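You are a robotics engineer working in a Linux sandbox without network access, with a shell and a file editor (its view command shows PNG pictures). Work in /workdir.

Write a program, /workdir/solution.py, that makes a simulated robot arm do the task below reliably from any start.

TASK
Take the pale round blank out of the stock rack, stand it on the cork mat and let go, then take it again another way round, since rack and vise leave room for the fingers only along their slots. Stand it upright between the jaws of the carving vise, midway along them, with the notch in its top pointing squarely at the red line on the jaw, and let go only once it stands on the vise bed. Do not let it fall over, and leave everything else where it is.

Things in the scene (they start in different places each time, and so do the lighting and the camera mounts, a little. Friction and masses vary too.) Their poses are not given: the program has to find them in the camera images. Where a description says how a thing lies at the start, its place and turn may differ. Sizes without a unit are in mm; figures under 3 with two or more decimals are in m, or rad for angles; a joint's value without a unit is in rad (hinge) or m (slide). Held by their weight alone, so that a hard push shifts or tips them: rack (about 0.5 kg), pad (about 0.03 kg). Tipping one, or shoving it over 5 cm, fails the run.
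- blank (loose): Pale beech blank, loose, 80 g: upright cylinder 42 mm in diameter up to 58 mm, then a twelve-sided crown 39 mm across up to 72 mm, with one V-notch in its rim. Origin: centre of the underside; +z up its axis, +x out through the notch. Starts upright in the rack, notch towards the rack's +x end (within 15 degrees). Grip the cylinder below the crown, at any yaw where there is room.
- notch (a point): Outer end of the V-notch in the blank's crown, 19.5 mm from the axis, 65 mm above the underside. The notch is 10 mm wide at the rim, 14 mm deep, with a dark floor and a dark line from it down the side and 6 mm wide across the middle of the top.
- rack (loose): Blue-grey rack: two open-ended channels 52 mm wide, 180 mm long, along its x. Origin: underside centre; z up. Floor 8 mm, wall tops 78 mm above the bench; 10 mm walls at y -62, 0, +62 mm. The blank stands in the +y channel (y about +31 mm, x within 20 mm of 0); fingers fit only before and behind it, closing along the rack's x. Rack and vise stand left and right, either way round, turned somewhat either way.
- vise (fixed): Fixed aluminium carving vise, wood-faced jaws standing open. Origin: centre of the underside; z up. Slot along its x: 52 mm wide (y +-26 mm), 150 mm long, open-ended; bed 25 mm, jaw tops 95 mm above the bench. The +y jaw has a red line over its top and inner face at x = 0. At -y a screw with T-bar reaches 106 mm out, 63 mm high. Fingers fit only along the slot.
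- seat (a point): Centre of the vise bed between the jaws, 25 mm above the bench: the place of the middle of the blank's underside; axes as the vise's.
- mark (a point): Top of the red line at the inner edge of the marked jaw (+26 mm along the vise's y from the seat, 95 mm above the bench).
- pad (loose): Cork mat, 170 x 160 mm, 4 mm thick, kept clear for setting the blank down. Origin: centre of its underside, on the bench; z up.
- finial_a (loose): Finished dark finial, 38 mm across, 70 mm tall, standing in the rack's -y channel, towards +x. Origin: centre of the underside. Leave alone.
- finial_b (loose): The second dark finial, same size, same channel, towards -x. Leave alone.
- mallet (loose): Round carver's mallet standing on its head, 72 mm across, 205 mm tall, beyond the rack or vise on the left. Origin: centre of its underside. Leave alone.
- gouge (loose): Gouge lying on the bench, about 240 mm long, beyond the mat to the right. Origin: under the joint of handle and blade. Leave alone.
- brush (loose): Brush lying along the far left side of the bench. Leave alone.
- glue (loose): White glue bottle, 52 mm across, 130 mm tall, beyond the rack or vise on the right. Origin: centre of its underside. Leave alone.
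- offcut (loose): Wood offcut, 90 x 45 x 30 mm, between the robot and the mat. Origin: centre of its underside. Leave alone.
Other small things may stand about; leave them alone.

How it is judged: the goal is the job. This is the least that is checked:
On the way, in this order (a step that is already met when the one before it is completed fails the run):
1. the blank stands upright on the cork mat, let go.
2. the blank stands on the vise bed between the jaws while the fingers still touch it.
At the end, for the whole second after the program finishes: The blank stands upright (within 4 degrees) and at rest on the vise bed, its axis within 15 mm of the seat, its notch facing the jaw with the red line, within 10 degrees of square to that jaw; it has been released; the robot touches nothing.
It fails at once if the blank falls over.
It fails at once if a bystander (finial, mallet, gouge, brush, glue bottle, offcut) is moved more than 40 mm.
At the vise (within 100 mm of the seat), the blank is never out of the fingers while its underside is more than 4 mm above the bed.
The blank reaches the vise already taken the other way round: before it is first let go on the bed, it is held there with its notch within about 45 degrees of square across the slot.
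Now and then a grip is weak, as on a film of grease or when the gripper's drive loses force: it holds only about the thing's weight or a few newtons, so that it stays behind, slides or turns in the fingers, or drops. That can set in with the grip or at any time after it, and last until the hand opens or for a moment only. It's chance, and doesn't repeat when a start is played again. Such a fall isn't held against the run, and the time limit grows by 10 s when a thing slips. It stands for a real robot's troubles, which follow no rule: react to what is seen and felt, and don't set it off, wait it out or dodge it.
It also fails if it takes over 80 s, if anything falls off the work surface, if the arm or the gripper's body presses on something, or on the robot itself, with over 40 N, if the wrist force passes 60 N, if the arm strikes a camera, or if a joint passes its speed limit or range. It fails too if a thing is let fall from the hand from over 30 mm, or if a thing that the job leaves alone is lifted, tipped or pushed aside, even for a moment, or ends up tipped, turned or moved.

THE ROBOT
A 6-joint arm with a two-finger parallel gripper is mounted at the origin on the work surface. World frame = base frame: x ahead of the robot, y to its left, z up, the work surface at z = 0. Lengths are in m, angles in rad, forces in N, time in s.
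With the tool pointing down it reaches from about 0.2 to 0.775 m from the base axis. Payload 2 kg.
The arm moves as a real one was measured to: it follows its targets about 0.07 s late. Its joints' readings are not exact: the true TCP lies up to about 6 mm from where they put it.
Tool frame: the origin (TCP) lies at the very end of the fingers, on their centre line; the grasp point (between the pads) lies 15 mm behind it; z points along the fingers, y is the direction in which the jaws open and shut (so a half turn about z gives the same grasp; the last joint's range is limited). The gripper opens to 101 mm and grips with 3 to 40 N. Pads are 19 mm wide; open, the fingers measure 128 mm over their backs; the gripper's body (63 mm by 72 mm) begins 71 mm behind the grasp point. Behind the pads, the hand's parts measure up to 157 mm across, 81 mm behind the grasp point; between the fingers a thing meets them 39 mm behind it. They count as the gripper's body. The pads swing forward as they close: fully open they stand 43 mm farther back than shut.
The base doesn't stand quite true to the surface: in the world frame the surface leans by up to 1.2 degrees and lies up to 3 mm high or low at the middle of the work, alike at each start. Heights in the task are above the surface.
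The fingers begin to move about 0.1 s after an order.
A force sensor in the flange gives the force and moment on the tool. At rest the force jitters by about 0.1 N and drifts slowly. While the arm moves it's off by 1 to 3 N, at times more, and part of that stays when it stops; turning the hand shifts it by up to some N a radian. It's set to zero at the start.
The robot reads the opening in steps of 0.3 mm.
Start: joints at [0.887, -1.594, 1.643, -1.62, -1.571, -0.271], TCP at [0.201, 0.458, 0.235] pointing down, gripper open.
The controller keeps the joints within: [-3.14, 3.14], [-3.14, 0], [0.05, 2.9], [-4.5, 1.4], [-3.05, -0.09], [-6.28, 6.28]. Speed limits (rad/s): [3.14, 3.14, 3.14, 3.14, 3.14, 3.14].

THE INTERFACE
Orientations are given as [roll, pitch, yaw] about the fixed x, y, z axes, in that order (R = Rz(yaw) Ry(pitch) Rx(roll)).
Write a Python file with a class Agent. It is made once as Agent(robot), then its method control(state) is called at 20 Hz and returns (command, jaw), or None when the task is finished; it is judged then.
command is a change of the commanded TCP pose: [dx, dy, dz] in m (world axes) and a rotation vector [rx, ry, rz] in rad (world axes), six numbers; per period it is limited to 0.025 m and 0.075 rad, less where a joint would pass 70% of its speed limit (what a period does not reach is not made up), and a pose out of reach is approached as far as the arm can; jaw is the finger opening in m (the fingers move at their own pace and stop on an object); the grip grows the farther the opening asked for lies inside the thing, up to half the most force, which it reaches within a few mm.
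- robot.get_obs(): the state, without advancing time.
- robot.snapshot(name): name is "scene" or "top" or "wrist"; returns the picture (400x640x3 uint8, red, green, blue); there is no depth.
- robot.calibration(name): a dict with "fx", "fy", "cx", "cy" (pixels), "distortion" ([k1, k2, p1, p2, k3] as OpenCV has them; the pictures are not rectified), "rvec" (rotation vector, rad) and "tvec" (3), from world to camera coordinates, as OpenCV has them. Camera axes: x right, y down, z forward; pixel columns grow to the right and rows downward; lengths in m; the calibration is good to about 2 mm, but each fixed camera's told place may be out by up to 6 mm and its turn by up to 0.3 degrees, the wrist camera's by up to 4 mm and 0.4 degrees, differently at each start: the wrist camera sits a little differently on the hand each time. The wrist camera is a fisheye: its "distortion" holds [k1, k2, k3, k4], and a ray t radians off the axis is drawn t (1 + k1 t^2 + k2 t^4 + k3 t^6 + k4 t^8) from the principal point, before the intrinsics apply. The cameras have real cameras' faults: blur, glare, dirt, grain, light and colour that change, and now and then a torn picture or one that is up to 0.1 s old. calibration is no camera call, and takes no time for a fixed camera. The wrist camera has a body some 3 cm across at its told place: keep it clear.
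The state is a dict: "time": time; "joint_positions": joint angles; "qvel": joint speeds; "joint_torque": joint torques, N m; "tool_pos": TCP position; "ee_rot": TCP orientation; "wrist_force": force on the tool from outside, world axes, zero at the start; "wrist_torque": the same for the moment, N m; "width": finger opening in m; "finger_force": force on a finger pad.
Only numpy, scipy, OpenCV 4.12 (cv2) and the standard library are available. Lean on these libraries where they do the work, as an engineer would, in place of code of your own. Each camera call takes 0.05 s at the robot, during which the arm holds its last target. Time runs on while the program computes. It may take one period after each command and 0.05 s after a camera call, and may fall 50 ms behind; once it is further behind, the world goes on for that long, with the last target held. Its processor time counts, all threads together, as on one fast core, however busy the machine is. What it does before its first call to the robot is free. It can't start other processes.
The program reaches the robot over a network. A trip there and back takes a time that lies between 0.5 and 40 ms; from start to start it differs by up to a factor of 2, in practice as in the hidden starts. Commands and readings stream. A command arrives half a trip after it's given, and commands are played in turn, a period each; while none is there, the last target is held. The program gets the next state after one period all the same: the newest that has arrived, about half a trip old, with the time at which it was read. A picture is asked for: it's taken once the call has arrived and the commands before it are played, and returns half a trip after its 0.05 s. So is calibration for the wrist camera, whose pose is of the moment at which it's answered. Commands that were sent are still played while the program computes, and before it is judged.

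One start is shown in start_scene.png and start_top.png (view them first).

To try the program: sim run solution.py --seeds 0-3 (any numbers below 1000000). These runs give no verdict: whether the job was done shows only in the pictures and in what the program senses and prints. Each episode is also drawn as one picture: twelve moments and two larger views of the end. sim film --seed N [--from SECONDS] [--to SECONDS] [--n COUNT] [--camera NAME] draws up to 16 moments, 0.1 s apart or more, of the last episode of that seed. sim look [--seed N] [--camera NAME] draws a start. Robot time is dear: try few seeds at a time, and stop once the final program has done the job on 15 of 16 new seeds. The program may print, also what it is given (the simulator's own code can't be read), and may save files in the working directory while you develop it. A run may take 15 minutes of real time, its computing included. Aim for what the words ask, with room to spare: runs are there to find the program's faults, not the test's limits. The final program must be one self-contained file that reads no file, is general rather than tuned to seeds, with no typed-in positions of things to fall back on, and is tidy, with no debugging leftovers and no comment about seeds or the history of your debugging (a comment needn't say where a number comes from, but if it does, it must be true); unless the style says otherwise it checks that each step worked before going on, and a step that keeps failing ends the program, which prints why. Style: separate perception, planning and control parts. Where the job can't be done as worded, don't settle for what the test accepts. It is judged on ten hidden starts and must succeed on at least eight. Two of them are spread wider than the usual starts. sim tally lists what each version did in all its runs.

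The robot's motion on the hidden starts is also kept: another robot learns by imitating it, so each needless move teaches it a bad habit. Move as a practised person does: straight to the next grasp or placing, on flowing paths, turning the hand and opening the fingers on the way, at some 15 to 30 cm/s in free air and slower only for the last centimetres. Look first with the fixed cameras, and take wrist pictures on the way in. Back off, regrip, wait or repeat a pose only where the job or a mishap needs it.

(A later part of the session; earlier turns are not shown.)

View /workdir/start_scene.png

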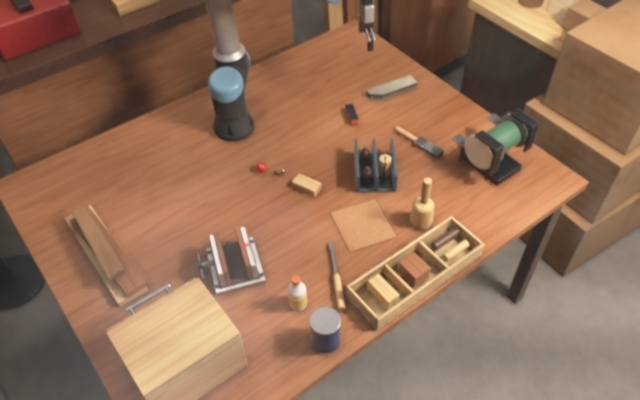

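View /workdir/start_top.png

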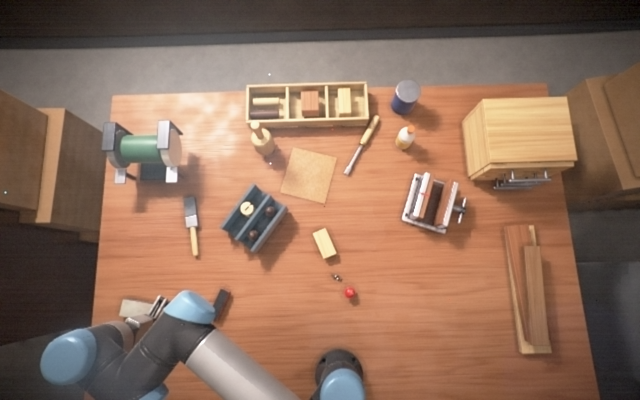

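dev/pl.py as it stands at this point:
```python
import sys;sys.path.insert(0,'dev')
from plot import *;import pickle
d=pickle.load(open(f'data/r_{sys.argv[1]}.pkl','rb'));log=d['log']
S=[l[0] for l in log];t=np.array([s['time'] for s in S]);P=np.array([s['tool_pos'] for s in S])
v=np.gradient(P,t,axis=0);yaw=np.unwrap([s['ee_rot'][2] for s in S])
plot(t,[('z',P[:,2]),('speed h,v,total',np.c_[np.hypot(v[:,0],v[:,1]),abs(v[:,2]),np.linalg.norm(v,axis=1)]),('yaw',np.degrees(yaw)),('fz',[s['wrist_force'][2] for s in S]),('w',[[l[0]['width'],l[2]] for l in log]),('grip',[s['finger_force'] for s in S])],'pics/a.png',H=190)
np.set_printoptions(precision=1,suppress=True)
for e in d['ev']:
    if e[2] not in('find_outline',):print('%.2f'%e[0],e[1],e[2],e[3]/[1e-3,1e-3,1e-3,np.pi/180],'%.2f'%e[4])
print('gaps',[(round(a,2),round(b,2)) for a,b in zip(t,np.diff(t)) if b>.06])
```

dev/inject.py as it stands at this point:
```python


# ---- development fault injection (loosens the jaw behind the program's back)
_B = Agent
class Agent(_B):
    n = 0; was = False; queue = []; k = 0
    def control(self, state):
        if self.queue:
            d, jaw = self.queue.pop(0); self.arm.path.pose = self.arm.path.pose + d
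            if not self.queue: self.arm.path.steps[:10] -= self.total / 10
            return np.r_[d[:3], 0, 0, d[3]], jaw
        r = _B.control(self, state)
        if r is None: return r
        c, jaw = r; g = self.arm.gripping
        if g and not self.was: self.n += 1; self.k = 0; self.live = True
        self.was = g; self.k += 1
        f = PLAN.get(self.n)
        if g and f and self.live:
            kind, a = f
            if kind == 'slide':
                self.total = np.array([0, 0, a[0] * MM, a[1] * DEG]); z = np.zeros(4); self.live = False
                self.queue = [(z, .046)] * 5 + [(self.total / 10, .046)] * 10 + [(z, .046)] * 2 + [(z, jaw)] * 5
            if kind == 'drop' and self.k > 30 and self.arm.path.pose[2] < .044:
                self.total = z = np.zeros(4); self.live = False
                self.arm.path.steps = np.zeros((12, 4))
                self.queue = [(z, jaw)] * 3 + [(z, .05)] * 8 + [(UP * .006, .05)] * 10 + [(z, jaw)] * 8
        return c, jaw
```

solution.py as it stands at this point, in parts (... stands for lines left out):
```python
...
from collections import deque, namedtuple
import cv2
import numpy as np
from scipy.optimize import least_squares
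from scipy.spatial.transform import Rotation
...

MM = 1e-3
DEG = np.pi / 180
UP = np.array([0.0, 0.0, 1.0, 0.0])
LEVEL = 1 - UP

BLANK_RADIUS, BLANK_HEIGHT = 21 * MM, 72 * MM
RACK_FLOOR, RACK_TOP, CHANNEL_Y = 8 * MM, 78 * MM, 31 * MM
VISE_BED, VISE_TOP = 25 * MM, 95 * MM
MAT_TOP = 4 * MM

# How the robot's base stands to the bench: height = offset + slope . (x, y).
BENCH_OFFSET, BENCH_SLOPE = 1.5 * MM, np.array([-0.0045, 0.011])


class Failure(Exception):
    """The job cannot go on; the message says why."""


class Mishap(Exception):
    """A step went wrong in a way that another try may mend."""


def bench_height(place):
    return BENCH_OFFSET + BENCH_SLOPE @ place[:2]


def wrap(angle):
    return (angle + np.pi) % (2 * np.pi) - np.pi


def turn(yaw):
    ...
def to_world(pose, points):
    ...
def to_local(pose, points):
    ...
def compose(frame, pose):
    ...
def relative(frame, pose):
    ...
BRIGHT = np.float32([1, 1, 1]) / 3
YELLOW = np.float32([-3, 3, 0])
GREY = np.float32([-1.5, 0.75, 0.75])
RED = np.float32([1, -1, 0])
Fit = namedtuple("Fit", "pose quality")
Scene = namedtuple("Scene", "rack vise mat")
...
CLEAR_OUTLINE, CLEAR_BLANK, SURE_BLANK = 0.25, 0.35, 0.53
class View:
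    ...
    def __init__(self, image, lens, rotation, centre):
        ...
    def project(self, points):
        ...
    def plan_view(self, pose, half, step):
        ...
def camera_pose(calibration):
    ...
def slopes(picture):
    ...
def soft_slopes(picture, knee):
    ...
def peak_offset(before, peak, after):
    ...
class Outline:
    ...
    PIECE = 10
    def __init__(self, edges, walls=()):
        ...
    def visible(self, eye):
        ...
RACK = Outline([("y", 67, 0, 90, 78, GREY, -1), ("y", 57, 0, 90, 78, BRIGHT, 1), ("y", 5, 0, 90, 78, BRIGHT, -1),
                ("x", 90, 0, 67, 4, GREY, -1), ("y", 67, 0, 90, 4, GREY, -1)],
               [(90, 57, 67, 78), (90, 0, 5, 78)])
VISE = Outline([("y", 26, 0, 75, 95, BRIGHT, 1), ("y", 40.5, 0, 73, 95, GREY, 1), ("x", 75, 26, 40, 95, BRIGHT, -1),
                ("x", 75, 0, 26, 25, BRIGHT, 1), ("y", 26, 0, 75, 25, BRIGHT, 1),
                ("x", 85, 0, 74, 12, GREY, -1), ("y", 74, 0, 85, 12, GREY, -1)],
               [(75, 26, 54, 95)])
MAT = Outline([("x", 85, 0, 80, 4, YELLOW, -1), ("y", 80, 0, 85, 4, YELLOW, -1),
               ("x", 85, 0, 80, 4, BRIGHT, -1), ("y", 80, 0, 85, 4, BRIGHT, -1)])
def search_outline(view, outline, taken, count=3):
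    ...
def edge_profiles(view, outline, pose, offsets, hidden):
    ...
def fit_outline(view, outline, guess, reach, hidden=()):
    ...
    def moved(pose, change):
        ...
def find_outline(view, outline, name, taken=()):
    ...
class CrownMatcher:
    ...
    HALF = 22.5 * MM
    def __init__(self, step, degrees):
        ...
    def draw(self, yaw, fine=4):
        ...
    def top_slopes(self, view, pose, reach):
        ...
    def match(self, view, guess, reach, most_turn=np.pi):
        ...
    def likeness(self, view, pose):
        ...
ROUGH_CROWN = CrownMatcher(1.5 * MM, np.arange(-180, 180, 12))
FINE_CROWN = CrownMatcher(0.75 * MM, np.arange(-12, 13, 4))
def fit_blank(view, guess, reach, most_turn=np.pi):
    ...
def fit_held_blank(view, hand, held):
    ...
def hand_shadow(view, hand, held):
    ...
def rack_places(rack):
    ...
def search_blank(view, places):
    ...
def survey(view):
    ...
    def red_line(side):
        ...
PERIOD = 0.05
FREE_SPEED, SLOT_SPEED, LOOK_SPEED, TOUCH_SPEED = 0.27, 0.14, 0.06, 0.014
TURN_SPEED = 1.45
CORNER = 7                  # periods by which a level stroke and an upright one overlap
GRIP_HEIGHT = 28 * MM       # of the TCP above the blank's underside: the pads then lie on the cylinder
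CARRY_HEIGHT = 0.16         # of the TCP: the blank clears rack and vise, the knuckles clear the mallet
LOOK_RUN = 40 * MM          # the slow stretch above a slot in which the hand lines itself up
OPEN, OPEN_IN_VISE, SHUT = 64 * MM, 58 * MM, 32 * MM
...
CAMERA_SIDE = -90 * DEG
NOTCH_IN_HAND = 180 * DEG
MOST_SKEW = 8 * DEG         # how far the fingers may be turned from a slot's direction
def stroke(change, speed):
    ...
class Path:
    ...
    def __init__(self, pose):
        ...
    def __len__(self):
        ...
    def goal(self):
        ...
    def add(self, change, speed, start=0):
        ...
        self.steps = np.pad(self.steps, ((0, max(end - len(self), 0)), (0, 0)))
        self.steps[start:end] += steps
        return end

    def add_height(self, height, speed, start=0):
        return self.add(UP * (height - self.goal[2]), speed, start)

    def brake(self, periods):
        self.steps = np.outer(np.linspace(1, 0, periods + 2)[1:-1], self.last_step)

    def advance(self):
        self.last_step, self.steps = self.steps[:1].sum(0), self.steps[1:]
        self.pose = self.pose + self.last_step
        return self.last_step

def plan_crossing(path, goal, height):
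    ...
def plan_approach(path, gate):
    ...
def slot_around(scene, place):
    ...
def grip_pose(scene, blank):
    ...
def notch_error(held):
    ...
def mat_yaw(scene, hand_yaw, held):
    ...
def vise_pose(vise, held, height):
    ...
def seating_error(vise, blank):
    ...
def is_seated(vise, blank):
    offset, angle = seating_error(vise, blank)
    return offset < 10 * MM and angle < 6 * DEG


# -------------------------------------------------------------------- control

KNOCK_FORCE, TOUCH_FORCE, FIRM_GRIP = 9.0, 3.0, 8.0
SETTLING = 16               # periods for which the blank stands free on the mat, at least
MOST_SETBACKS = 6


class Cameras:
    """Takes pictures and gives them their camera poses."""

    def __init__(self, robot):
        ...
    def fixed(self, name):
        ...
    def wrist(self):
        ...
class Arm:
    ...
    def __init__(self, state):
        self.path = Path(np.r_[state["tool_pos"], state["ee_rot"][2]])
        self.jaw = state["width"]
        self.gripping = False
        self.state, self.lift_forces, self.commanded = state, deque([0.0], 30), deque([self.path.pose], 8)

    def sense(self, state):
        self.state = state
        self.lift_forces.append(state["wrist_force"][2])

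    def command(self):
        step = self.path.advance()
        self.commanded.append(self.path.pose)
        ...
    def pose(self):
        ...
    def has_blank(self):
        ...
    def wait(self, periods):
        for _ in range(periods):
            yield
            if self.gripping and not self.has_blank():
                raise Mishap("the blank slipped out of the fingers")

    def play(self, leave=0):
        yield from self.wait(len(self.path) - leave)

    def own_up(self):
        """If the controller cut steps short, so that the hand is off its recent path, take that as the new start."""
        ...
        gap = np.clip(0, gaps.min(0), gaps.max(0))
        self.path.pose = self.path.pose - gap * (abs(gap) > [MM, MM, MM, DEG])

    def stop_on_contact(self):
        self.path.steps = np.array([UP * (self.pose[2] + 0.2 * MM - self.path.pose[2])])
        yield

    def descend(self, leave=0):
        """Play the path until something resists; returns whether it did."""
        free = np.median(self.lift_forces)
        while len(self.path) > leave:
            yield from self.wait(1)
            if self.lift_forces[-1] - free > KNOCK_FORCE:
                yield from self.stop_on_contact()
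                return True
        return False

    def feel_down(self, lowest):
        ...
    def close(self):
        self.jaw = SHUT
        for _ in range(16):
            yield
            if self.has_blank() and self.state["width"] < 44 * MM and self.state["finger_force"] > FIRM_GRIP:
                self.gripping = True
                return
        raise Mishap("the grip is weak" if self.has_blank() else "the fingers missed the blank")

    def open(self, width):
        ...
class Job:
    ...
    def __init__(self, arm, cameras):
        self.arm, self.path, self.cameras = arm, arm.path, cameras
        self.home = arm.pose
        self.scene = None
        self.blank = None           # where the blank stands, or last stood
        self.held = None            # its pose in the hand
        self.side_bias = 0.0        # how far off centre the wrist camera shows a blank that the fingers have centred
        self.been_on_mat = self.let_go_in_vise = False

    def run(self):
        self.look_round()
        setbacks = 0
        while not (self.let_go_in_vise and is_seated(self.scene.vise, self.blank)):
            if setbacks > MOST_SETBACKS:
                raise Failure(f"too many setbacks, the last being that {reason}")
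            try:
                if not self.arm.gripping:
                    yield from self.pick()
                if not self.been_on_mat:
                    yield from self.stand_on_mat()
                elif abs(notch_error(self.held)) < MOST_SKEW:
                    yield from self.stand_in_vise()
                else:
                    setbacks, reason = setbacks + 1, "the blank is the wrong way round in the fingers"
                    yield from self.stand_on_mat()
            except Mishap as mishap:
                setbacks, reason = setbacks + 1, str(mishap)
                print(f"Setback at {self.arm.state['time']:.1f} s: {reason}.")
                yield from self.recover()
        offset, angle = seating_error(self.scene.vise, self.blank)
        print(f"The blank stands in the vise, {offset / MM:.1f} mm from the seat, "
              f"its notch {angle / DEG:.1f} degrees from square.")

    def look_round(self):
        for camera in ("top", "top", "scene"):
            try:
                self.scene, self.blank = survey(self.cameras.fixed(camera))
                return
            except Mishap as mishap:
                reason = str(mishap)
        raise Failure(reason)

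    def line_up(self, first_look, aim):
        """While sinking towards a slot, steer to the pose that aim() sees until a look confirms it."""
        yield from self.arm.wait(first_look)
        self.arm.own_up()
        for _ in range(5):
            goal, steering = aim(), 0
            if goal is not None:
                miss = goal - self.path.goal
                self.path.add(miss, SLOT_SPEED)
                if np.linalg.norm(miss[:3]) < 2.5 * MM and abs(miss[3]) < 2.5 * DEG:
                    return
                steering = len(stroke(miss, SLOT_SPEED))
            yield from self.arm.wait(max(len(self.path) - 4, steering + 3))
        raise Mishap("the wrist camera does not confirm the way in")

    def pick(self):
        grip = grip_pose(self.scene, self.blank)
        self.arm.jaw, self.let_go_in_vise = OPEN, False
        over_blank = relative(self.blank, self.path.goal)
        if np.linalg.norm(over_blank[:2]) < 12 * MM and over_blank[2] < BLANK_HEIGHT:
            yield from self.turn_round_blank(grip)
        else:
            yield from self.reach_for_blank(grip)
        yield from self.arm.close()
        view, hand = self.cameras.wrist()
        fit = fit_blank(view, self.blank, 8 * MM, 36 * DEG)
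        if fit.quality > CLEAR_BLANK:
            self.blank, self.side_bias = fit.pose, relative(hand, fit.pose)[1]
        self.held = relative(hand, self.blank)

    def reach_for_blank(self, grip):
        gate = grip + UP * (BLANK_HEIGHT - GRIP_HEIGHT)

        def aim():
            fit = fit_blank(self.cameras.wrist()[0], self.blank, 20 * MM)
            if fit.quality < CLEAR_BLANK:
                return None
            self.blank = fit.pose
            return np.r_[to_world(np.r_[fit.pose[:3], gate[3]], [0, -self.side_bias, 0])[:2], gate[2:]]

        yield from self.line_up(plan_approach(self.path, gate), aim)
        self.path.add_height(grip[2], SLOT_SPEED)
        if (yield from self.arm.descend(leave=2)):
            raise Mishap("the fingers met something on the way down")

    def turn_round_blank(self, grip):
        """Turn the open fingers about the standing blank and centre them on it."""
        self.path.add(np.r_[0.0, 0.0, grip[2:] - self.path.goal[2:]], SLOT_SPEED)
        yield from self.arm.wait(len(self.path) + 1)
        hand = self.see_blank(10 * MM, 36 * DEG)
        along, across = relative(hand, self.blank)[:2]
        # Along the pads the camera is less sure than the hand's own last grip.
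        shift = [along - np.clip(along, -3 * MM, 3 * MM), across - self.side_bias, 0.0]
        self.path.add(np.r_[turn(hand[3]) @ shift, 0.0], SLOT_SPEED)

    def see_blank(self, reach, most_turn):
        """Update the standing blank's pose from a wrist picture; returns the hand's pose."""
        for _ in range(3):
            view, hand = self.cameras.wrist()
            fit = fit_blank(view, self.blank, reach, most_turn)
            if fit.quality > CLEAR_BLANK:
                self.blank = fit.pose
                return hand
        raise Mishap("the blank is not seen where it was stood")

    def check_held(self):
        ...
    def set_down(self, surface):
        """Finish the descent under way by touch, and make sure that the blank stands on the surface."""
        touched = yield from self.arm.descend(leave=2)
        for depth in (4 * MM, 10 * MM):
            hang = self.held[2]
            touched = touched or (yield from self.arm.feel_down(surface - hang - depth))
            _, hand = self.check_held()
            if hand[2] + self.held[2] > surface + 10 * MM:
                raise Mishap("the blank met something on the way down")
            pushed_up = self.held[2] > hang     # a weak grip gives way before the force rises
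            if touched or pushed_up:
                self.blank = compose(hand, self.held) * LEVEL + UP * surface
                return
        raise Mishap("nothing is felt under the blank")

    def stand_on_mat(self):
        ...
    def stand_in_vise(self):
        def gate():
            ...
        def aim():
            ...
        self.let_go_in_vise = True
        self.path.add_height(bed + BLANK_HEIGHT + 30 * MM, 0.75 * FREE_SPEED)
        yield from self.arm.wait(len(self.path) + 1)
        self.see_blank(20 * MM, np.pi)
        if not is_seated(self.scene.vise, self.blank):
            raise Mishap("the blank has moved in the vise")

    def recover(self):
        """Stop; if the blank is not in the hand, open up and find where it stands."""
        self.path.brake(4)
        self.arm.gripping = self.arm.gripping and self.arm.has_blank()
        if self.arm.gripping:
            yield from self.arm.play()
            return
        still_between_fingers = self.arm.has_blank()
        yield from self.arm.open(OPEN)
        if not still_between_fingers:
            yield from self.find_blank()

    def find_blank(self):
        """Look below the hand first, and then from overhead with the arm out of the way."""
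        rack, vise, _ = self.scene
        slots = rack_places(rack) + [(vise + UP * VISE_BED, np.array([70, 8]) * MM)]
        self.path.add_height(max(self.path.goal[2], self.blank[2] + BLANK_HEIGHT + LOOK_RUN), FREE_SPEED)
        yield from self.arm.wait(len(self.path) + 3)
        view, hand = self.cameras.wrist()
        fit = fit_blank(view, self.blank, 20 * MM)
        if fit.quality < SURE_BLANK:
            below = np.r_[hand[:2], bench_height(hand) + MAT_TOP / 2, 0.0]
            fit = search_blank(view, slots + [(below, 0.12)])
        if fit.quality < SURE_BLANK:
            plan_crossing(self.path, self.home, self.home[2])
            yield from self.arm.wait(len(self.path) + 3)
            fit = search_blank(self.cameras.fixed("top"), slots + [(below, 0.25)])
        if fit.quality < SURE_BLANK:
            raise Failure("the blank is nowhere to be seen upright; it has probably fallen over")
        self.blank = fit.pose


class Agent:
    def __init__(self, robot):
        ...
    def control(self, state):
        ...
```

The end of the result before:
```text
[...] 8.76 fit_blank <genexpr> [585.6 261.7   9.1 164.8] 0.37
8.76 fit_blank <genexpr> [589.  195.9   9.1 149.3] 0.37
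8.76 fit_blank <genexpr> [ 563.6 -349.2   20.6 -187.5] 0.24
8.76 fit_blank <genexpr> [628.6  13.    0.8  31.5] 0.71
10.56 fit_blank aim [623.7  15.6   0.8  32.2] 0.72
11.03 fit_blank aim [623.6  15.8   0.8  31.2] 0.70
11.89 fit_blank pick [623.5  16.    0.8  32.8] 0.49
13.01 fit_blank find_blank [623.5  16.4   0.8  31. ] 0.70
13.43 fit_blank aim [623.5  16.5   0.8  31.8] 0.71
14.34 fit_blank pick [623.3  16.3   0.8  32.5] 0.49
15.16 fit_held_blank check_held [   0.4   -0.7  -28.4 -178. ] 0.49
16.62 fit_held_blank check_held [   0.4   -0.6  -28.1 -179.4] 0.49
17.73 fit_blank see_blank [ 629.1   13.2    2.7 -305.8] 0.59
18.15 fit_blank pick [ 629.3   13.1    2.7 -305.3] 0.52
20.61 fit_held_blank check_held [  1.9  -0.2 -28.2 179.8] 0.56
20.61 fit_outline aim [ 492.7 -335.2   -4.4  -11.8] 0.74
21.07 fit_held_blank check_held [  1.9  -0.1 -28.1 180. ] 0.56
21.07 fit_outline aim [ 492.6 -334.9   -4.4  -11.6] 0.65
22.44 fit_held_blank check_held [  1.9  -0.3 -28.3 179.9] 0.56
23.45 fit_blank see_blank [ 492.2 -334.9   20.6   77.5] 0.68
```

```bash
cd /workdir; python3 - <<'E'
import pickle,numpy as np
d=pickle.load(open('data/r_630_014.pkl','rb'))
for s,p,j in d['log']:
    if 11.6<s['time']<12.7:print(round(s['time'],2),s['tool_pos'].round(4),s['wrist_force'][2].round(1),round(s['width'],4),round(s['finger_force'],1),j)
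E
sim film --seed 5 --from 11.7 --to 13.0 --n 8 --camera wrist
```

```text
11.64 [0.6234 0.0157 0.0305] 0.5 0.0641 0.0 0.032
11.69 [0.6235 0.0157 0.029 ] 0.5 0.0609 0.0 0.032
11.74 [0.6235 0.0157 0.0286] 0.1 0.0549 0.0 0.032
11.79 [0.6236 0.0157 0.0287] 0.5 0.0485 0.0 0.032
11.84 [0.6237 0.0157 0.0288] 2.1 0.0421 0.9 0.032
11.89 [0.6239 0.0157 0.029 ] 2.6 0.0415 18.7 0.032
12.01 [0.6239 0.0157 0.029 ] 2.3 0.0415 18.7 0.032
12.06 [0.6237 0.0157 0.0291] -0.8 0.0415 13.6 0.032
12.11 [0.6235 0.0157 0.0299] -0.9 0.0418 3.0 0.032
12.16 [0.6234 0.0157 0.0324] -1.3 0.0418 2.0 0.032
12.21 [0.6233 0.0157 0.0373] -0.9 0.0418 1.7 0.032
12.26 [0.6233 0.0157 0.0451] -1.1 0.0418 1.6 0.032
12.31 [0.6234 0.0157 0.0553] -1.6 0.0415 1.4 0.032
12.36 [0.6235 0.0157 0.0674] -0.5 0.0392 0.2 0.032
12.41 [0.6237 0.0157 0.0804] 0.2 0.0329 0.0 0.032
12.46 [0.6238 0.0157 0.0936] -0.1 0.0319 0.0 0.064
12.51 [0.624  0.0156 0.1055] 0.9 0.0319 0.0 0.064
12.56 [0.6241 0.0156 0.115 ] 0.5 0.0351 0.0 0.064
12.61 [0.6241 0.0156 0.1218] 1.4 0.0412 0.0 0.064
12.66 [0.6241 0.0156 0.1259] 0.9 0.0475 0.0 0.064
picture: /workdir/pics/part_1_5.png
```

```bash
cd /workdir; python3 - <<'E'
s=open('solution.py').read()
def rep(a,b):
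    global s
    assert s.count(a)==1,(s.count(a),a); s=s.replace(a,b)
rep("RACK_FLOOR, RACK_TOP, CHANNEL_Y = 8 * MM, 78 * MM, 31 * MM","RACK_FLOOR, CHANNEL_Y = 8 * MM, 31 * MM")
rep("# How the robot's base stands to the bench: height = offset + slope . (x, y).","# How the bench leans in the robot's frame, measured by touch: height = offset + slope . (x, y).")
rep('''    def brake(self, periods):
        self.steps = np.outer(np.linspace(1, 0, periods + 2)[1:-1], self.last_step)
''','''    def brake(self):
        """Drop the plan and slow to a halt; a descent ends at once."""
        drift = self.last_step * LEVEL + UP * max(self.last_step[2], 0)
        self.steps = np.outer([0.75, 0.5, 0.25], drift)

    def jump_to_height(self, height):
        self.steps = np.array([UP * (height - self.pose[2])])
''')
rep("        self.path.steps = np.array([UP * (self.pose[2] + 0.2 * MM - self.path.pose[2])])\n","        self.path.jump_to_height(self.pose[2] + 0.2 * MM)\n")
rep("KNOCK_FORCE, TOUCH_FORCE, FIRM_GRIP = 9.0, 3.0, 8.0","KNOCK_FORCE, TOUCH_FORCE = 9.0, 3.0\nFIRM_GRIP, WEAK_GRIP = 8.0, 6.0")
rep("MOST_SETBACKS = 6","MOST_SETBACKS = 7")
rep('''class Mishap(Exception):
    """A step went wrong in a way that another try may mend."""
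''','''class Mishap(Exception):
    """A step went wrong in a way that another try may mend."""


class WeakGrip(Mishap):
    """The grip weakened while the blank was still over the place it was taken from."""
''')
rep('''        self.gripping = False
        self.state, self.lift_forces, self.commanded = state, deque([0.0], 30), deque([self.path.pose], 8)
''','''        self.state = state
        self.gripping = False
        self.taken_at = None        # where the fingers closed, while the hand is still over that place
        self.lift_forces = deque([0.0], 30)
        self.commanded = deque([self.path.pose], 8)
''')
rep('''        for _ in range(periods):
            yield
            if self.gripping and not self.has_blank():
                raise Mishap("the blank slipped out of the fingers")

    def play(self, leave=0):
        yield from self.wait(len(self.path) - leave)

    def own_up(self):
        """If the controller cut steps short, so that the hand is off its recent path, take that as the new start."""''','''        """Let the path play for some periods, minding the grip."""
        for _ in range(periods):
            yield
            if self.gripping:
                self.mind_grip()

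    def mind_grip(self):
        if not self.has_blank():
            raise Mishap("the blank slipped out of the fingers")
        if self.taken_at is None or np.linalg.norm((self.path.pose - self.taken_at)[:2]) > 0.5 * MM:
            self.taken_at = None
        elif self.state["finger_force"] < WEAK_GRIP:
            self.taken_at = None
            raise WeakGrip("the grip weakened in the lift")

    def resync(self):
        """If the controller has cut steps short, so that the hand is off its recent path, shift the path to it."""''')
rep("self.arm.own_up()","self.arm.resync()")
rep("def descend(self, leave=0):\n        \"\"\"Play the path until something resists; returns whether it did.\"\"\"","def descend(self):\n        \"\"\"Play the path nearly to its end, unless something resists; returns whether it did.\"\"\"")
rep("while len(self.path) > leave:","while len(self.path) > 2:")
s=s.replace("descend(leave=2)","descend()")
rep("for _ in range(16):","for _ in range(13):")
rep("                self.gripping = True\n","                self.gripping, self.taken_at = True, self.path.goal\n")
rep('''        self.path.add(np.r_[0.0, 0.0, grip[2:]''','''        self.arm.resync()
        self.path.add(np.r_[0.0, 0.0, grip[2:]''')
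a=s.index("    def run(self):");b=s.index("    def look_round")
s=s[:a]+'''    def run(self):
        self.look_round()
        mishap = None
        while mishap or not (self.let_go_in_vise and is_seated(self.scene.vise, self.blank)):
            try:
                yield from self.recover(mishap) if mishap else self.next_step()
                mishap = None
            except Mishap as trouble:
                mishap = trouble
                self.note_setback(mishap)
        offset, angle = seating_error(self.scene.vise, self.blank)
        print(f"The blank stands in the vise, {offset / MM:.1f} mm from the seat, "
              f"its notch {angle / DEG:.1f} degrees from square.")

    def next_step(self):
        if not self.arm.gripping:
            return self.pick()
        if not self.been_on_mat:
            return self.stand_on_mat()
        if abs(notch_error(self.held)) < MOST_SKEW:
            return self.stand_in_vise()
        self.note_setback("the blank needs another regrip")
        return self.stand_on_mat()

    def note_setback(self, reason):
        self.setbacks += 1
        if self.setbacks > MOST_SETBACKS:
            raise Failure(f"too many setbacks, the last being that {reason}")
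        print(f"Setback at {self.arm.state['time']:.1f} s: {reason}.")

'''+s[b:]
rep('''        self.been_on_mat = self.let_go_in_vise = False
''','''        self.been_on_mat = self.let_go_in_vise = False
        self.setbacks = 0
''')
a=s.index("    def recover(self):");b=s.index("    def find_blank")
s=s[:a]+'''    def recover(self, mishap):
        """Stop, and get back to a known state: the blank firmly in the hand, or standing free at a known place."""
        self.path.brake()
        if not self.arm.has_blank():
            yield from self.arm.open(OPEN)
            yield from self.find_blank()
        elif not self.arm.gripping:
            yield from self.arm.open(OPEN)
        else:
            yield from self.arm.wait(len(self.path) + 2)
            if isinstance(mishap, WeakGrip):
                yield from self.put_back()

    def put_back(self):
        surface = self.blank[2]
        _, hand = self.check_held()
        if hand[2] + self.held[2] > surface + 2.5 * MM:
            self.path.add_height(min(hand[2], surface - self.held[2] + 4 * MM), SLOT_SPEED)
            yield from self.set_down(surface)
        yield from self.arm.open(OPEN)

'''+s[b:]
rep('''        view, hand = self.cameras.wrist()
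        fit = fit_blank(view, self.blank, 20 * MM)
        if fit.quality < SURE_BLANK:
            below = np.r_[hand[:2], bench_height(hand) + MAT_TOP / 2, 0.0]
''','''        view, hand = self.cameras.wrist()
        below = np.r_[hand[:2], bench_height(hand) + MAT_TOP / 2, 0.0]
        fit = fit_blank(view, self.blank, 20 * MM)
        if fit.quality < SURE_BLANK:
''')
open('solution.py','w').write(s)
s=open('dev/inject.py').read()
s=s.replace("            if kind == 'drop'","""            if kind == 'weak' and self.k > a[1]: return c, a[0]
            if kind == 'drop'""")
open('dev/inject.py','w').write(s)
E
sed -n '/^# ---.* planning/,$p' solution.py
mk(){ (cat solution.py dev/tail.py dev/inject.py; echo "PLAN = $2") > dev/inj_$1.py; }
mk a "{1:('weak',(.0418,2)),2:('weak',(.0425,1)),4:('weak',(.04197,0))}"
sim run dev/inj_a.py --seeds 8 | grep -v drawn; python3 dev/pl.py 481_017 | grep -v "fit_blank fit_held\|gaps"
```

View /workdir/pics/a.png

```text
# ------------------------------------------------------------------- planning

PERIOD = 0.05
FREE_SPEED, SLOT_SPEED, LOOK_SPEED, TOUCH_SPEED = 0.27, 0.14, 0.06, 0.014
TURN_SPEED = 1.45
CORNER = 7                  # periods by which a level stroke and an upright one overlap

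GRIP_HEIGHT = 28 * MM       # of the TCP above the blank's underside: the pads then lie on the cylinder
CARRY_HEIGHT = 0.16         # of the TCP: the blank clears rack and vise, the knuckles clear the mallet
LOOK_RUN = 40 * MM          # the slow stretch above a slot in which the hand lines itself up
OPEN, OPEN_IN_VISE, SHUT = 64 * MM, 58 * MM, 32 * MM

# The camera rides on the right of the fingers, away from the tall mallet. In the vise that is the
# screw's side, so the notch has to point away from the camera.
CAMERA_SIDE = -90 * DEG
NOTCH_IN_HAND = 180 * DEG
MOST_SKEW = 8 * DEG         # how far the fingers may be turned from a slot's direction


def stroke(change, speed):
    """A straight move that starts and ends softly, as one step for each period."""
    distance = np.linalg.norm(change[:3])
    cruise = max(distance / speed, abs(change[3]) / TURN_SPEED) / PERIOD
    ramp = int(np.clip(np.ceil(np.sqrt(max(distance / (1.8 * MM), abs(change[3]) / (0.5 * DEG)))), 3, 8))
    shape = np.convolve(np.ones(max(1, int(np.ceil(cruise)))), np.hanning(ramp + 2)[1:-1])
    return np.outer(shape / shape.sum(), change)


class Path:
    """The commanded pose of the hand and its steps to come. Strokes that overlap add up to a curve."""

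    def __init__(self, pose):
        self.pose, self.steps, self.last_step = pose, np.zeros((0, 4)), np.zeros(4)

    def __len__(self):
        return len(self.steps)

    @property
    def goal(self):
        return self.pose + self.steps.sum(0)

    def add(self, change, speed, start=0):
        """Add a stroke that starts some periods from now; returns the number of periods to its end."""
        steps, start = stroke(change, speed), max(start, 0)
        end = start + len(steps)
        self.steps = np.pad(self.steps, ((0, max(end - len(self), 0)), (0, 0)))
        self.steps[start:end] += steps
        return end

    def add_height(self, height, speed, start=0):
        return self.add(UP * (height - self.goal[2]), speed, start)

    def brake(self):
        """Drop the plan and slow to a halt; a descent ends at once."""
        drift = self.last_step * LEVEL + UP * max(self.last_step[2], 0)
        self.steps = np.outer([0.75, 0.5, 0.25], drift)

    def jump_to_height(self, height):
        self.steps = np.array([UP * (height - self.pose[2])])

    def advance(self):
        self.last_step, self.steps = self.steps[:1].sum(0), self.steps[1:]
        self.pose = self.pose + self.last_step
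        return self.last_step


def plan_crossing(path, goal, height):
    """Rise to height and round the corner towards goal; returns the periods until the hand is over it."""
    start = path.add_height(height, FREE_SPEED) - CORNER if path.goal[2] < height else 0
    return path.add((goal - path.goal) * LEVEL, FREE_SPEED, start)


def plan_approach(path, gate):
    """Arc over to above gate and sink slowly to it; returns the periods until the hand is steady enough to look."""
    hover = gate[2] + LOOK_RUN
    far = np.linalg.norm((gate - path.goal)[:2]) > 40 * MM
    arrival = plan_crossing(path, gate, max(hover, CARRY_HEIGHT) if far else hover)
    drop = UP * (hover - path.goal[2])
    path.add(drop, SLOT_SPEED, arrival - len(stroke(drop, SLOT_SPEED)))
    arrival = len(path)
    path.add_height(gate[2], LOOK_SPEED, arrival - 4)
    return arrival + 2


def slot_around(scene, place):
    """The rack or the vise if place is in or beside it, else None."""
    for thing, half in ((scene.rack, (0.1, 0.09)), (scene.vise, (0.09, 0.09))):
        if (abs(to_local(thing, place[:3])[:2]) < half).all():
            return thing
    return None


def grip_pose(scene, blank):
    """Fingers along the slot that the blank stands in; in the open, the way round that the vise needs."""
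    slot = slot_around(scene, blank)
    if slot is not None:
        yaw = slot[3] + CAMERA_SIDE
    else:
        yaw = CAMERA_SIDE + np.clip(wrap(blank[3] - NOTCH_IN_HAND - CAMERA_SIDE), -100 * DEG, 100 * DEG)
    return np.r_[blank[:2], blank[2] + GRIP_HEIGHT, yaw]


def notch_error(held):
    return wrap(held[3] - NOTCH_IN_HAND)


def mat_yaw(scene, hand_yaw, held):
    """The hand's yaw for setting down: the least turning in all, with the camera on its side throughout."""
    regrip = notch_error(held)
    halfway = (hand_yaw + scene.vise[3] + CAMERA_SIDE - regrip) / 2
    return np.clip(halfway, CAMERA_SIDE - 90 * DEG - min(regrip, 0), CAMERA_SIDE + 90 * DEG - max(regrip, 0))


def vise_pose(vise, held, height):
    """The hand pose that puts the held blank over the seat with its notch at the red line."""
    yaw = vise[3] + CAMERA_SIDE - np.clip(notch_error(held), -MOST_SKEW, MOST_SKEW)
    return np.r_[vise[:2] - (turn(yaw) @ held[:3])[:2], height, yaw]


def seating_error(vise, blank):
    """The blank's distance from the seat and its notch's angle from the red line."""
    error = relative(vise, blank) - [0, 0, VISE_BED, 0]
    return np.linalg.norm(error[:3]), abs(wrap(error[3] - 90 * DEG))


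def is_seated(vise, blank):
    offset, angle = seating_error(vise, blank)
    return offset < 10 * MM and angle < 6 * DEG


# -------------------------------------------------------------------- control

KNOCK_FORCE, TOUCH_FORCE = 9.0, 3.0
FIRM_GRIP, WEAK_GRIP = 8.0, 6.0
SETTLING = 16               # periods for which the blank stands free on the mat, at least
MOST_SETBACKS = 7


class Cameras:
    """Takes pictures and gives them their camera poses."""

    def __init__(self, robot):
        self.robot = robot
        self.wrist_lens = robot.calibration("wrist")
        state = robot.get_obs()
        tool = Rotation.from_euler("xyz", state["ee_rot"]).as_matrix()
        rotation, centre = camera_pose(self.wrist_lens)
        self.mount_rotation, self.mount_place = tool.T @ rotation, tool.T @ (centre - state["tool_pos"])

    def fixed(self, name):
        """The median of three pictures, which removes grain and a torn one."""
        lens = self.robot.calibration(name)
        return View(np.median([self.robot.snapshot(name) for _ in range(3)], axis=0), lens, *camera_pose(lens))

    def wrist(self):
        """A wrist view and the hand's pose when it was taken."""
        before = self.robot.get_obs()
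        image = self.robot.snapshot("wrist")
        after = self.robot.get_obs()
        share = PERIOD / max(after["time"] - before["time"], PERIOD)
        place = after["tool_pos"] + share * (before["tool_pos"] - after["tool_pos"])
        tool = Rotation.from_euler("xyz", after["ee_rot"]).as_matrix()
        view = View(image, self.wrist_lens, tool @ self.mount_rotation, place + tool @ self.mount_place)
        return view, np.r_[place, after["ee_rot"][2]]


class Arm:
    """Plays the path and works the fingers. Methods that take time are generators: one yield is one period."""

    def __init__(self, state):
        self.path = Path(np.r_[state["tool_pos"], state["ee_rot"][2]])
        self.jaw = state["width"]
        self.state = state
        self.gripping = False
        self.taken_at = None        # where the fingers closed, while the hand is still over that place
        self.lift_forces = deque([0.0], 30)
        self.commanded = deque([self.path.pose], 8)

    def sense(self, state):
        self.state = state
        self.lift_forces.append(state["wrist_force"][2])

    def command(self):
        step = self.path.advance()
        self.commanded.append(self.path.pose)
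        return np.r_[step[:3], 0.0, 0.0, step[3]], self.jaw

    @property
    def pose(self):
        yaw = self.path.pose[3]
        return np.r_[self.state["tool_pos"], yaw + wrap(self.state["ee_rot"][2] - yaw)]

    def has_blank(self):
        return self.jaw == SHUT and self.state["width"] > 36.5 * MM

    def wait(self, periods):
        """Let the path play for some periods, minding the grip."""
        for _ in range(periods):
            yield
            if self.gripping:
                self.mind_grip()

    def mind_grip(self):
        if not self.has_blank():
            raise Mishap("the blank slipped out of the fingers")
        if self.taken_at is None or np.linalg.norm((self.path.pose - self.taken_at)[:2]) > 0.5 * MM:
            self.taken_at = None
        elif self.state["finger_force"] < WEAK_GRIP:
            self.taken_at = None
            raise WeakGrip("the grip weakened in the lift")

    def resync(self):
        """If the controller has cut steps short, so that the hand is off its recent path, shift the path to it."""
        gaps = np.array(self.commanded) - self.pose
        gap = np.clip(0, gaps.min(0), gaps.max(0))
        self.path.pose = self.path.pose - gap * (abs(gap) > [MM, MM, MM, DEG])

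    def stop_on_contact(self):
        self.path.jump_to_height(self.pose[2] + 0.2 * MM)
        yield

    def descend(self):
        """Play the path nearly to its end, unless something resists; returns whether it did."""
        free = np.median(self.lift_forces)
        while len(self.path) > 2:
            yield from self.wait(1)
            if self.lift_forces[-1] - free > KNOCK_FORCE:
                yield from self.stop_on_contact()
                return True
        return False

    def feel_down(self, lowest):
        """Creep down, no further than lowest, until the force rises; returns whether it did."""
        free = np.median(self.lift_forces)
        self.path.add_height(lowest, TOUCH_SPEED)
        for _ in range(len(self.path) + 2):
            yield from self.wait(1)
            force = self.lift_forces[-1] - free
            sudden = self.lift_forces[-1] - self.lift_forces[-4] > 0.7 * TOUCH_FORCE
            if force > (TOUCH_FORCE if sudden else 2 * TOUCH_FORCE):
                yield from self.stop_on_contact()
                return True
        return False

    def close(self):
        self.jaw = SHUT
        for _ in range(13):
            yield
            if self.has_blank() and self.state["width"] < 44 * MM and self.state["finger_force"] > FIRM_GRIP:
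                self.gripping, self.taken_at = True, self.path.goal
                return
        raise Mishap("the grip is weak" if self.has_blank() else "the fingers missed the blank")

    def open(self, width):
        self.gripping, self.jaw = False, width
        for _ in range(30):
            yield
            if self.state["width"] > 50 * MM:
                return
        raise Failure("the fingers do not open")


class Job:
    """The steps of the task, each checked before the next."""

    def __init__(self, arm, cameras):
        self.arm, self.path, self.cameras = arm, arm.path, cameras
        self.home = arm.pose
        self.scene = None
        self.blank = None           # where the blank stands, or last stood
        self.held = None            # its pose in the hand
        self.side_bias = 0.0        # how far off centre the wrist camera shows a blank that the fingers have centred
        self.been_on_mat = self.let_go_in_vise = False
        self.setbacks = 0

    def run(self):
        self.look_round()
        mishap = None
        while mishap or not (self.let_go_in_vise and is_seated(self.scene.vise, self.blank)):
            try:
                yield from self.recover(mishap) if mishap else self.next_step()
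                mishap = None
            except Mishap as trouble:
                mishap = trouble
                self.note_setback(mishap)
        offset, angle = seating_error(self.scene.vise, self.blank)
        print(f"The blank stands in the vise, {offset / MM:.1f} mm from the seat, "
              f"its notch {angle / DEG:.1f} degrees from square.")

    def next_step(self):
        if not self.arm.gripping:
            return self.pick()
        if not self.been_on_mat:
            return self.stand_on_mat()
        if abs(notch_error(self.held)) < MOST_SKEW:
            return self.stand_in_vise()
        self.note_setback("the blank needs another regrip")
        return self.stand_on_mat()

    def note_setback(self, reason):
        self.setbacks += 1
        if self.setbacks > MOST_SETBACKS:
            raise Failure(f"too many setbacks, the last being that {reason}")
        print(f"Setback at {self.arm.state['time']:.1f} s: {reason}.")

    def look_round(self):
        for camera in ("top", "top", "scene"):
            try:
                self.scene, self.blank = survey(self.cameras.fixed(camera))
                return
            except Mishap as mishap:
                reason = str(mishap)
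        raise Failure(reason)

    def line_up(self, first_look, aim):
        """While sinking towards a slot, steer to the pose that aim() sees until a look confirms it."""
        yield from self.arm.wait(first_look)
        self.arm.resync()
        for _ in range(5):
            goal, steering = aim(), 0
            if goal is not None:
                miss = goal - self.path.goal
                self.path.add(miss, SLOT_SPEED)
                if np.linalg.norm(miss[:3]) < 2.5 * MM and abs(miss[3]) < 2.5 * DEG:
                    return
                steering = len(stroke(miss, SLOT_SPEED))
            yield from self.arm.wait(max(len(self.path) - 4, steering + 3))
        raise Mishap("the wrist camera does not confirm the way in")

    def pick(self):
        grip = grip_pose(self.scene, self.blank)
        self.arm.jaw, self.let_go_in_vise = OPEN, False
        over_blank = relative(self.blank, self.path.goal)
        if np.linalg.norm(over_blank[:2]) < 12 * MM and over_blank[2] < BLANK_HEIGHT:
            yield from self.turn_round_blank(grip)
        else:
            yield from self.reach_for_blank(grip)
        yield from self.arm.close()
        view, hand = self.cameras.wrist()
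        fit = fit_blank(view, self.blank, 8 * MM, 36 * DEG)
        if fit.quality > CLEAR_BLANK:
            self.blank, self.side_bias = fit.pose, relative(hand, fit.pose)[1]
        self.held = relative(hand, self.blank)

    def reach_for_blank(self, grip):
        gate = grip + UP * (BLANK_HEIGHT - GRIP_HEIGHT)

        def aim():
            fit = fit_blank(self.cameras.wrist()[0], self.blank, 20 * MM)
            if fit.quality < CLEAR_BLANK:
                return None
            self.blank = fit.pose
            return np.r_[to_world(np.r_[fit.pose[:3], gate[3]], [0, -self.side_bias, 0])[:2], gate[2:]]

        yield from self.line_up(plan_approach(self.path, gate), aim)
        self.path.add_height(grip[2], SLOT_SPEED)
        if (yield from self.arm.descend()):
            raise Mishap("the fingers met something on the way down")

    def turn_round_blank(self, grip):
        """Turn the open fingers about the standing blank and centre them on it."""
        self.arm.resync()
        self.path.add(np.r_[0.0, 0.0, grip[2:] - self.path.goal[2:]], SLOT_SPEED)
        yield from self.arm.wait(len(self.path) + 1)
        hand = self.see_blank(10 * MM, 36 * DEG)
        along, across = relative(hand, self.blank)[:2]
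        # Along the pads the camera is less sure than the hand's own last grip.
        shift = [along - np.clip(along, -3 * MM, 3 * MM), across - self.side_bias, 0.0]
        self.path.add(np.r_[turn(hand[3]) @ shift, 0.0], SLOT_SPEED)

    def see_blank(self, reach, most_turn):
        """Update the standing blank's pose from a wrist picture; returns the hand's pose."""
        for _ in range(3):
            view, hand = self.cameras.wrist()
            fit = fit_blank(view, self.blank, reach, most_turn)
            if fit.quality > CLEAR_BLANK:
                self.blank = fit.pose
                return hand
        raise Mishap("the blank is not seen where it was stood")

    def check_held(self):
        """Update the blank's pose in the hand from a wrist picture, which is returned."""
        view, hand = self.cameras.wrist()
        fit = fit_held_blank(view, hand, self.held)
        if fit.quality > CLEAR_BLANK:
            if abs(fit.pose[2] - self.held[2]) > 2 * MM:
                self.held[2] = fit.pose[2]
            self.held[3] = fit.pose[3]
        return view, hand

    def set_down(self, surface):
        """Finish the descent under way by touch, and make sure that the blank stands on the surface."""
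        touched = yield from self.arm.descend()
        for depth in (4 * MM, 10 * MM):
            hang = self.held[2]
            touched = touched or (yield from self.arm.feel_down(surface - hang - depth))
            _, hand = self.check_held()
            if hand[2] + self.held[2] > surface + 10 * MM:
                raise Mishap("the blank met something on the way down")
            pushed_up = self.held[2] > hang     # a weak grip gives way before the force rises
            if touched or pushed_up:
                self.blank = compose(hand, self.held) * LEVEL + UP * surface
                return
        raise Mishap("nothing is felt under the blank")

    def stand_on_mat(self):
        mat = self.scene.mat
        surface = mat[2] + MAT_TOP
        goal = np.r_[mat[:3], mat_yaw(self.scene, self.path.goal[3], self.held)]
        arrival = plan_crossing(self.path, goal, CARRY_HEIGHT)
        yield from self.arm.wait(arrival - CORNER)
        self.check_held()
        self.path.add_height(surface - self.held[2] + 4 * MM, FREE_SPEED)
        yield from self.set_down(surface)
        yield from self.arm.open(OPEN)
        self.been_on_mat = True
        # The blank settles while the hand turns; after a small turn it needs a moment more.
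        yield from self.arm.wait(SETTLING - len(stroke(np.r_[0, 0, 0, notch_error(self.held)], SLOT_SPEED)))

    def stand_in_vise(self):
        def gate():
            return vise_pose(self.scene.vise, self.held, self.scene.vise[2] + VISE_TOP + 10 * MM - self.held[2])

        def aim():
            view, hand = self.check_held()
            if abs(notch_error(self.held)) > MOST_SKEW + 3 * DEG:
                raise Mishap("the blank has turned in the fingers")
            fit = fit_outline(view, VISE, self.scene.vise, 20 * MM, hand_shadow(view, hand, self.held))
            if fit.quality < CLEAR_OUTLINE:
                return None
            self.scene = self.scene._replace(vise=fit.pose)
            return gate()

        yield from self.line_up(plan_approach(self.path, gate()), aim)
        bed = self.scene.vise[2] + VISE_BED
        self.path.add_height(bed - self.held[2] + 4 * MM, SLOT_SPEED)
        yield from self.set_down(bed)
        if not is_seated(self.scene.vise, self.blank):
            raise Mishap("the blank is not true in the vise")
        yield from self.arm.open(OPEN_IN_VISE)
        self.let_go_in_vise = True
        self.path.add_height(bed + BLANK_HEIGHT + 30 * MM, 0.75 * FREE_SPEED)
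        yield from self.arm.wait(len(self.path) + 1)
        self.see_blank(20 * MM, np.pi)
        if not is_seated(self.scene.vise, self.blank):
            raise Mishap("the blank has moved in the vise")

    def recover(self, mishap):
        """Stop, and get back to a known state: the blank firmly in the hand, or standing free at a known place."""
        self.path.brake()
        if not self.arm.has_blank():
            yield from self.arm.open(OPEN)
            yield from self.find_blank()
        elif not self.arm.gripping:
            yield from self.arm.open(OPEN)
        else:
            yield from self.arm.wait(len(self.path) + 2)
            if isinstance(mishap, WeakGrip):
                yield from self.put_back()

    def put_back(self):
        surface = self.blank[2]
        _, hand = self.check_held()
        if hand[2] + self.held[2] > surface + 2.5 * MM:
            self.path.add_height(min(hand[2], surface - self.held[2] + 4 * MM), SLOT_SPEED)
            yield from self.set_down(surface)
        yield from self.arm.open(OPEN)

    def find_blank(self):
        """Look below the hand first, and then from overhead with the arm out of the way."""
        rack, vise, _ = self.scene
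        slots = rack_places(rack) + [(vise + UP * VISE_BED, np.array([70, 8]) * MM)]
        self.path.add_height(max(self.path.goal[2], self.blank[2] + BLANK_HEIGHT + LOOK_RUN), FREE_SPEED)
        yield from self.arm.wait(len(self.path) + 3)
        view, hand = self.cameras.wrist()
        below = np.r_[hand[:2], bench_height(hand) + MAT_TOP / 2, 0.0]
        fit = fit_blank(view, self.blank, 20 * MM)
        if fit.quality < SURE_BLANK:
            fit = search_blank(view, slots + [(below, 0.12)])
        if fit.quality < SURE_BLANK:
            plan_crossing(self.path, self.home, self.home[2])
            yield from self.arm.wait(len(self.path) + 3)
            fit = search_blank(self.cameras.fixed("top"), slots + [(below, 0.25)])
        if fit.quality < SURE_BLANK:
            raise Failure("the blank is nowhere to be seen upright; it has probably fallen over")
        self.blank = fit.pose


class Agent:
    def __init__(self, robot):
        cameras = Cameras(robot)
        self.arm = Arm(robot.get_obs())
        self.steps = Job(self.arm, cameras).run()

    def control(self, state):
        self.arm.sense(state)
        try:
            next(self.steps)
        except StopIteration:
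            return None
        except Failure as failure:
            print(f"Giving up: {failure}.")
            return None
        return self.arm.command()
seed 8: ran (22.14 s, 0.33 s of it while the program computed)
  peaks (forces smoothed over 0.04 s; joint_speed as a share of its limit): {'wrist_N': 20.92, 'joint_speed': 0.46}
  printed:
    Setback at 5.3 s: the grip weakened in the lift.
    Setback at 7.5 s: the grip weakened in the lift.
    Setback at 14.0 s: the grip weakened in the lift.
    The blank stands in the vise, 1.1 mm from the seat, its notch 0.2 degrees from square.
    481_017 looks 22 min q ['0.52', '0.50', '0.67'] held [0.0, 1.5, -28.1, 179.2]
1 run
0.01 fit_blank <genexpr> [ 520.4 -208.9    4.5  -13.7] 0.68
0.01 fit_blank <genexpr> [ 509.1 -275.5    4.5 -181.5] 0.25
3.67 fit_blank aim [ 517.6 -204.3    4.5  -14. ] 0.69
4.13 fit_blank aim [ 517.8 -204.4    4.5  -14.1] 0.69
4.95 fit_blank pick [ 519.2 -204.5    4.5  -14.1] 0.70
5.51 fit_held_blank check_held [ -0.    1.4 -27.9  80.7] 0.67
6.42 fit_held_blank check_held [ -0.    1.4 -27.2  80.6] 0.65
6.88 fit_blank see_blank [ 519.4 -204.2    4.5  -14.2] 0.67
7.25 fit_blank pick [ 519.4 -204.3    4.5  -13.9] 0.69
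7.76 fit_held_blank check_held [ -0.2   1.3 -48.9  80.5] 0.63
8.43 fit_blank see_blank [ 519.4 -203.8    4.5  -14.2] 0.67
8.78 fit_blank pick [ 519.6 -204.     4.5  -14. ] 0.69
10.20 fit_held_blank check_held [ -0.6   1.6 -28.2  80.8] 0.66
11.51 fit_held_blank check_held [ -0.6   1.5 -28.3  80.5] 0.59
13.38 fit_blank see_blank [483.   16.4   3.5  47.2] 0.52
13.74 fit_blank pick [483.   16.3   3.5  47.3] 0.52
14.21 fit_held_blank check_held [  -0.2    1.6  -27.9 -178.2] 0.54
14.88 fit_held_blank check_held [  -0.2    1.5  -27.3 -178.4] 0.50
15.39 fit_blank see_blank [ 483.1   16.2    3.5 -312.8] 0.52
15.76 fit_blank pick [ 483.    16.     3.5 -313. ] 0.53
17.98 fit_held_blank check_held [  0.    1.6 -28.4 179.1] 0.70
17.98 fit_outline aim [380.7 308.3   3.2  17.1] 0.67
18.44 fit_held_blank check_held [  0.    1.5 -28.3 179.1] 0.69
18.44 fit_outline aim [380.8 308.4   3.2  17.1] 0.69
19.76 fit_held_blank check_held [  0.    1.3 -28.5 179.2] 0.69
20.77 fit_blank see_blank [380.2 307.5  28.2 107. ] 0.73
```

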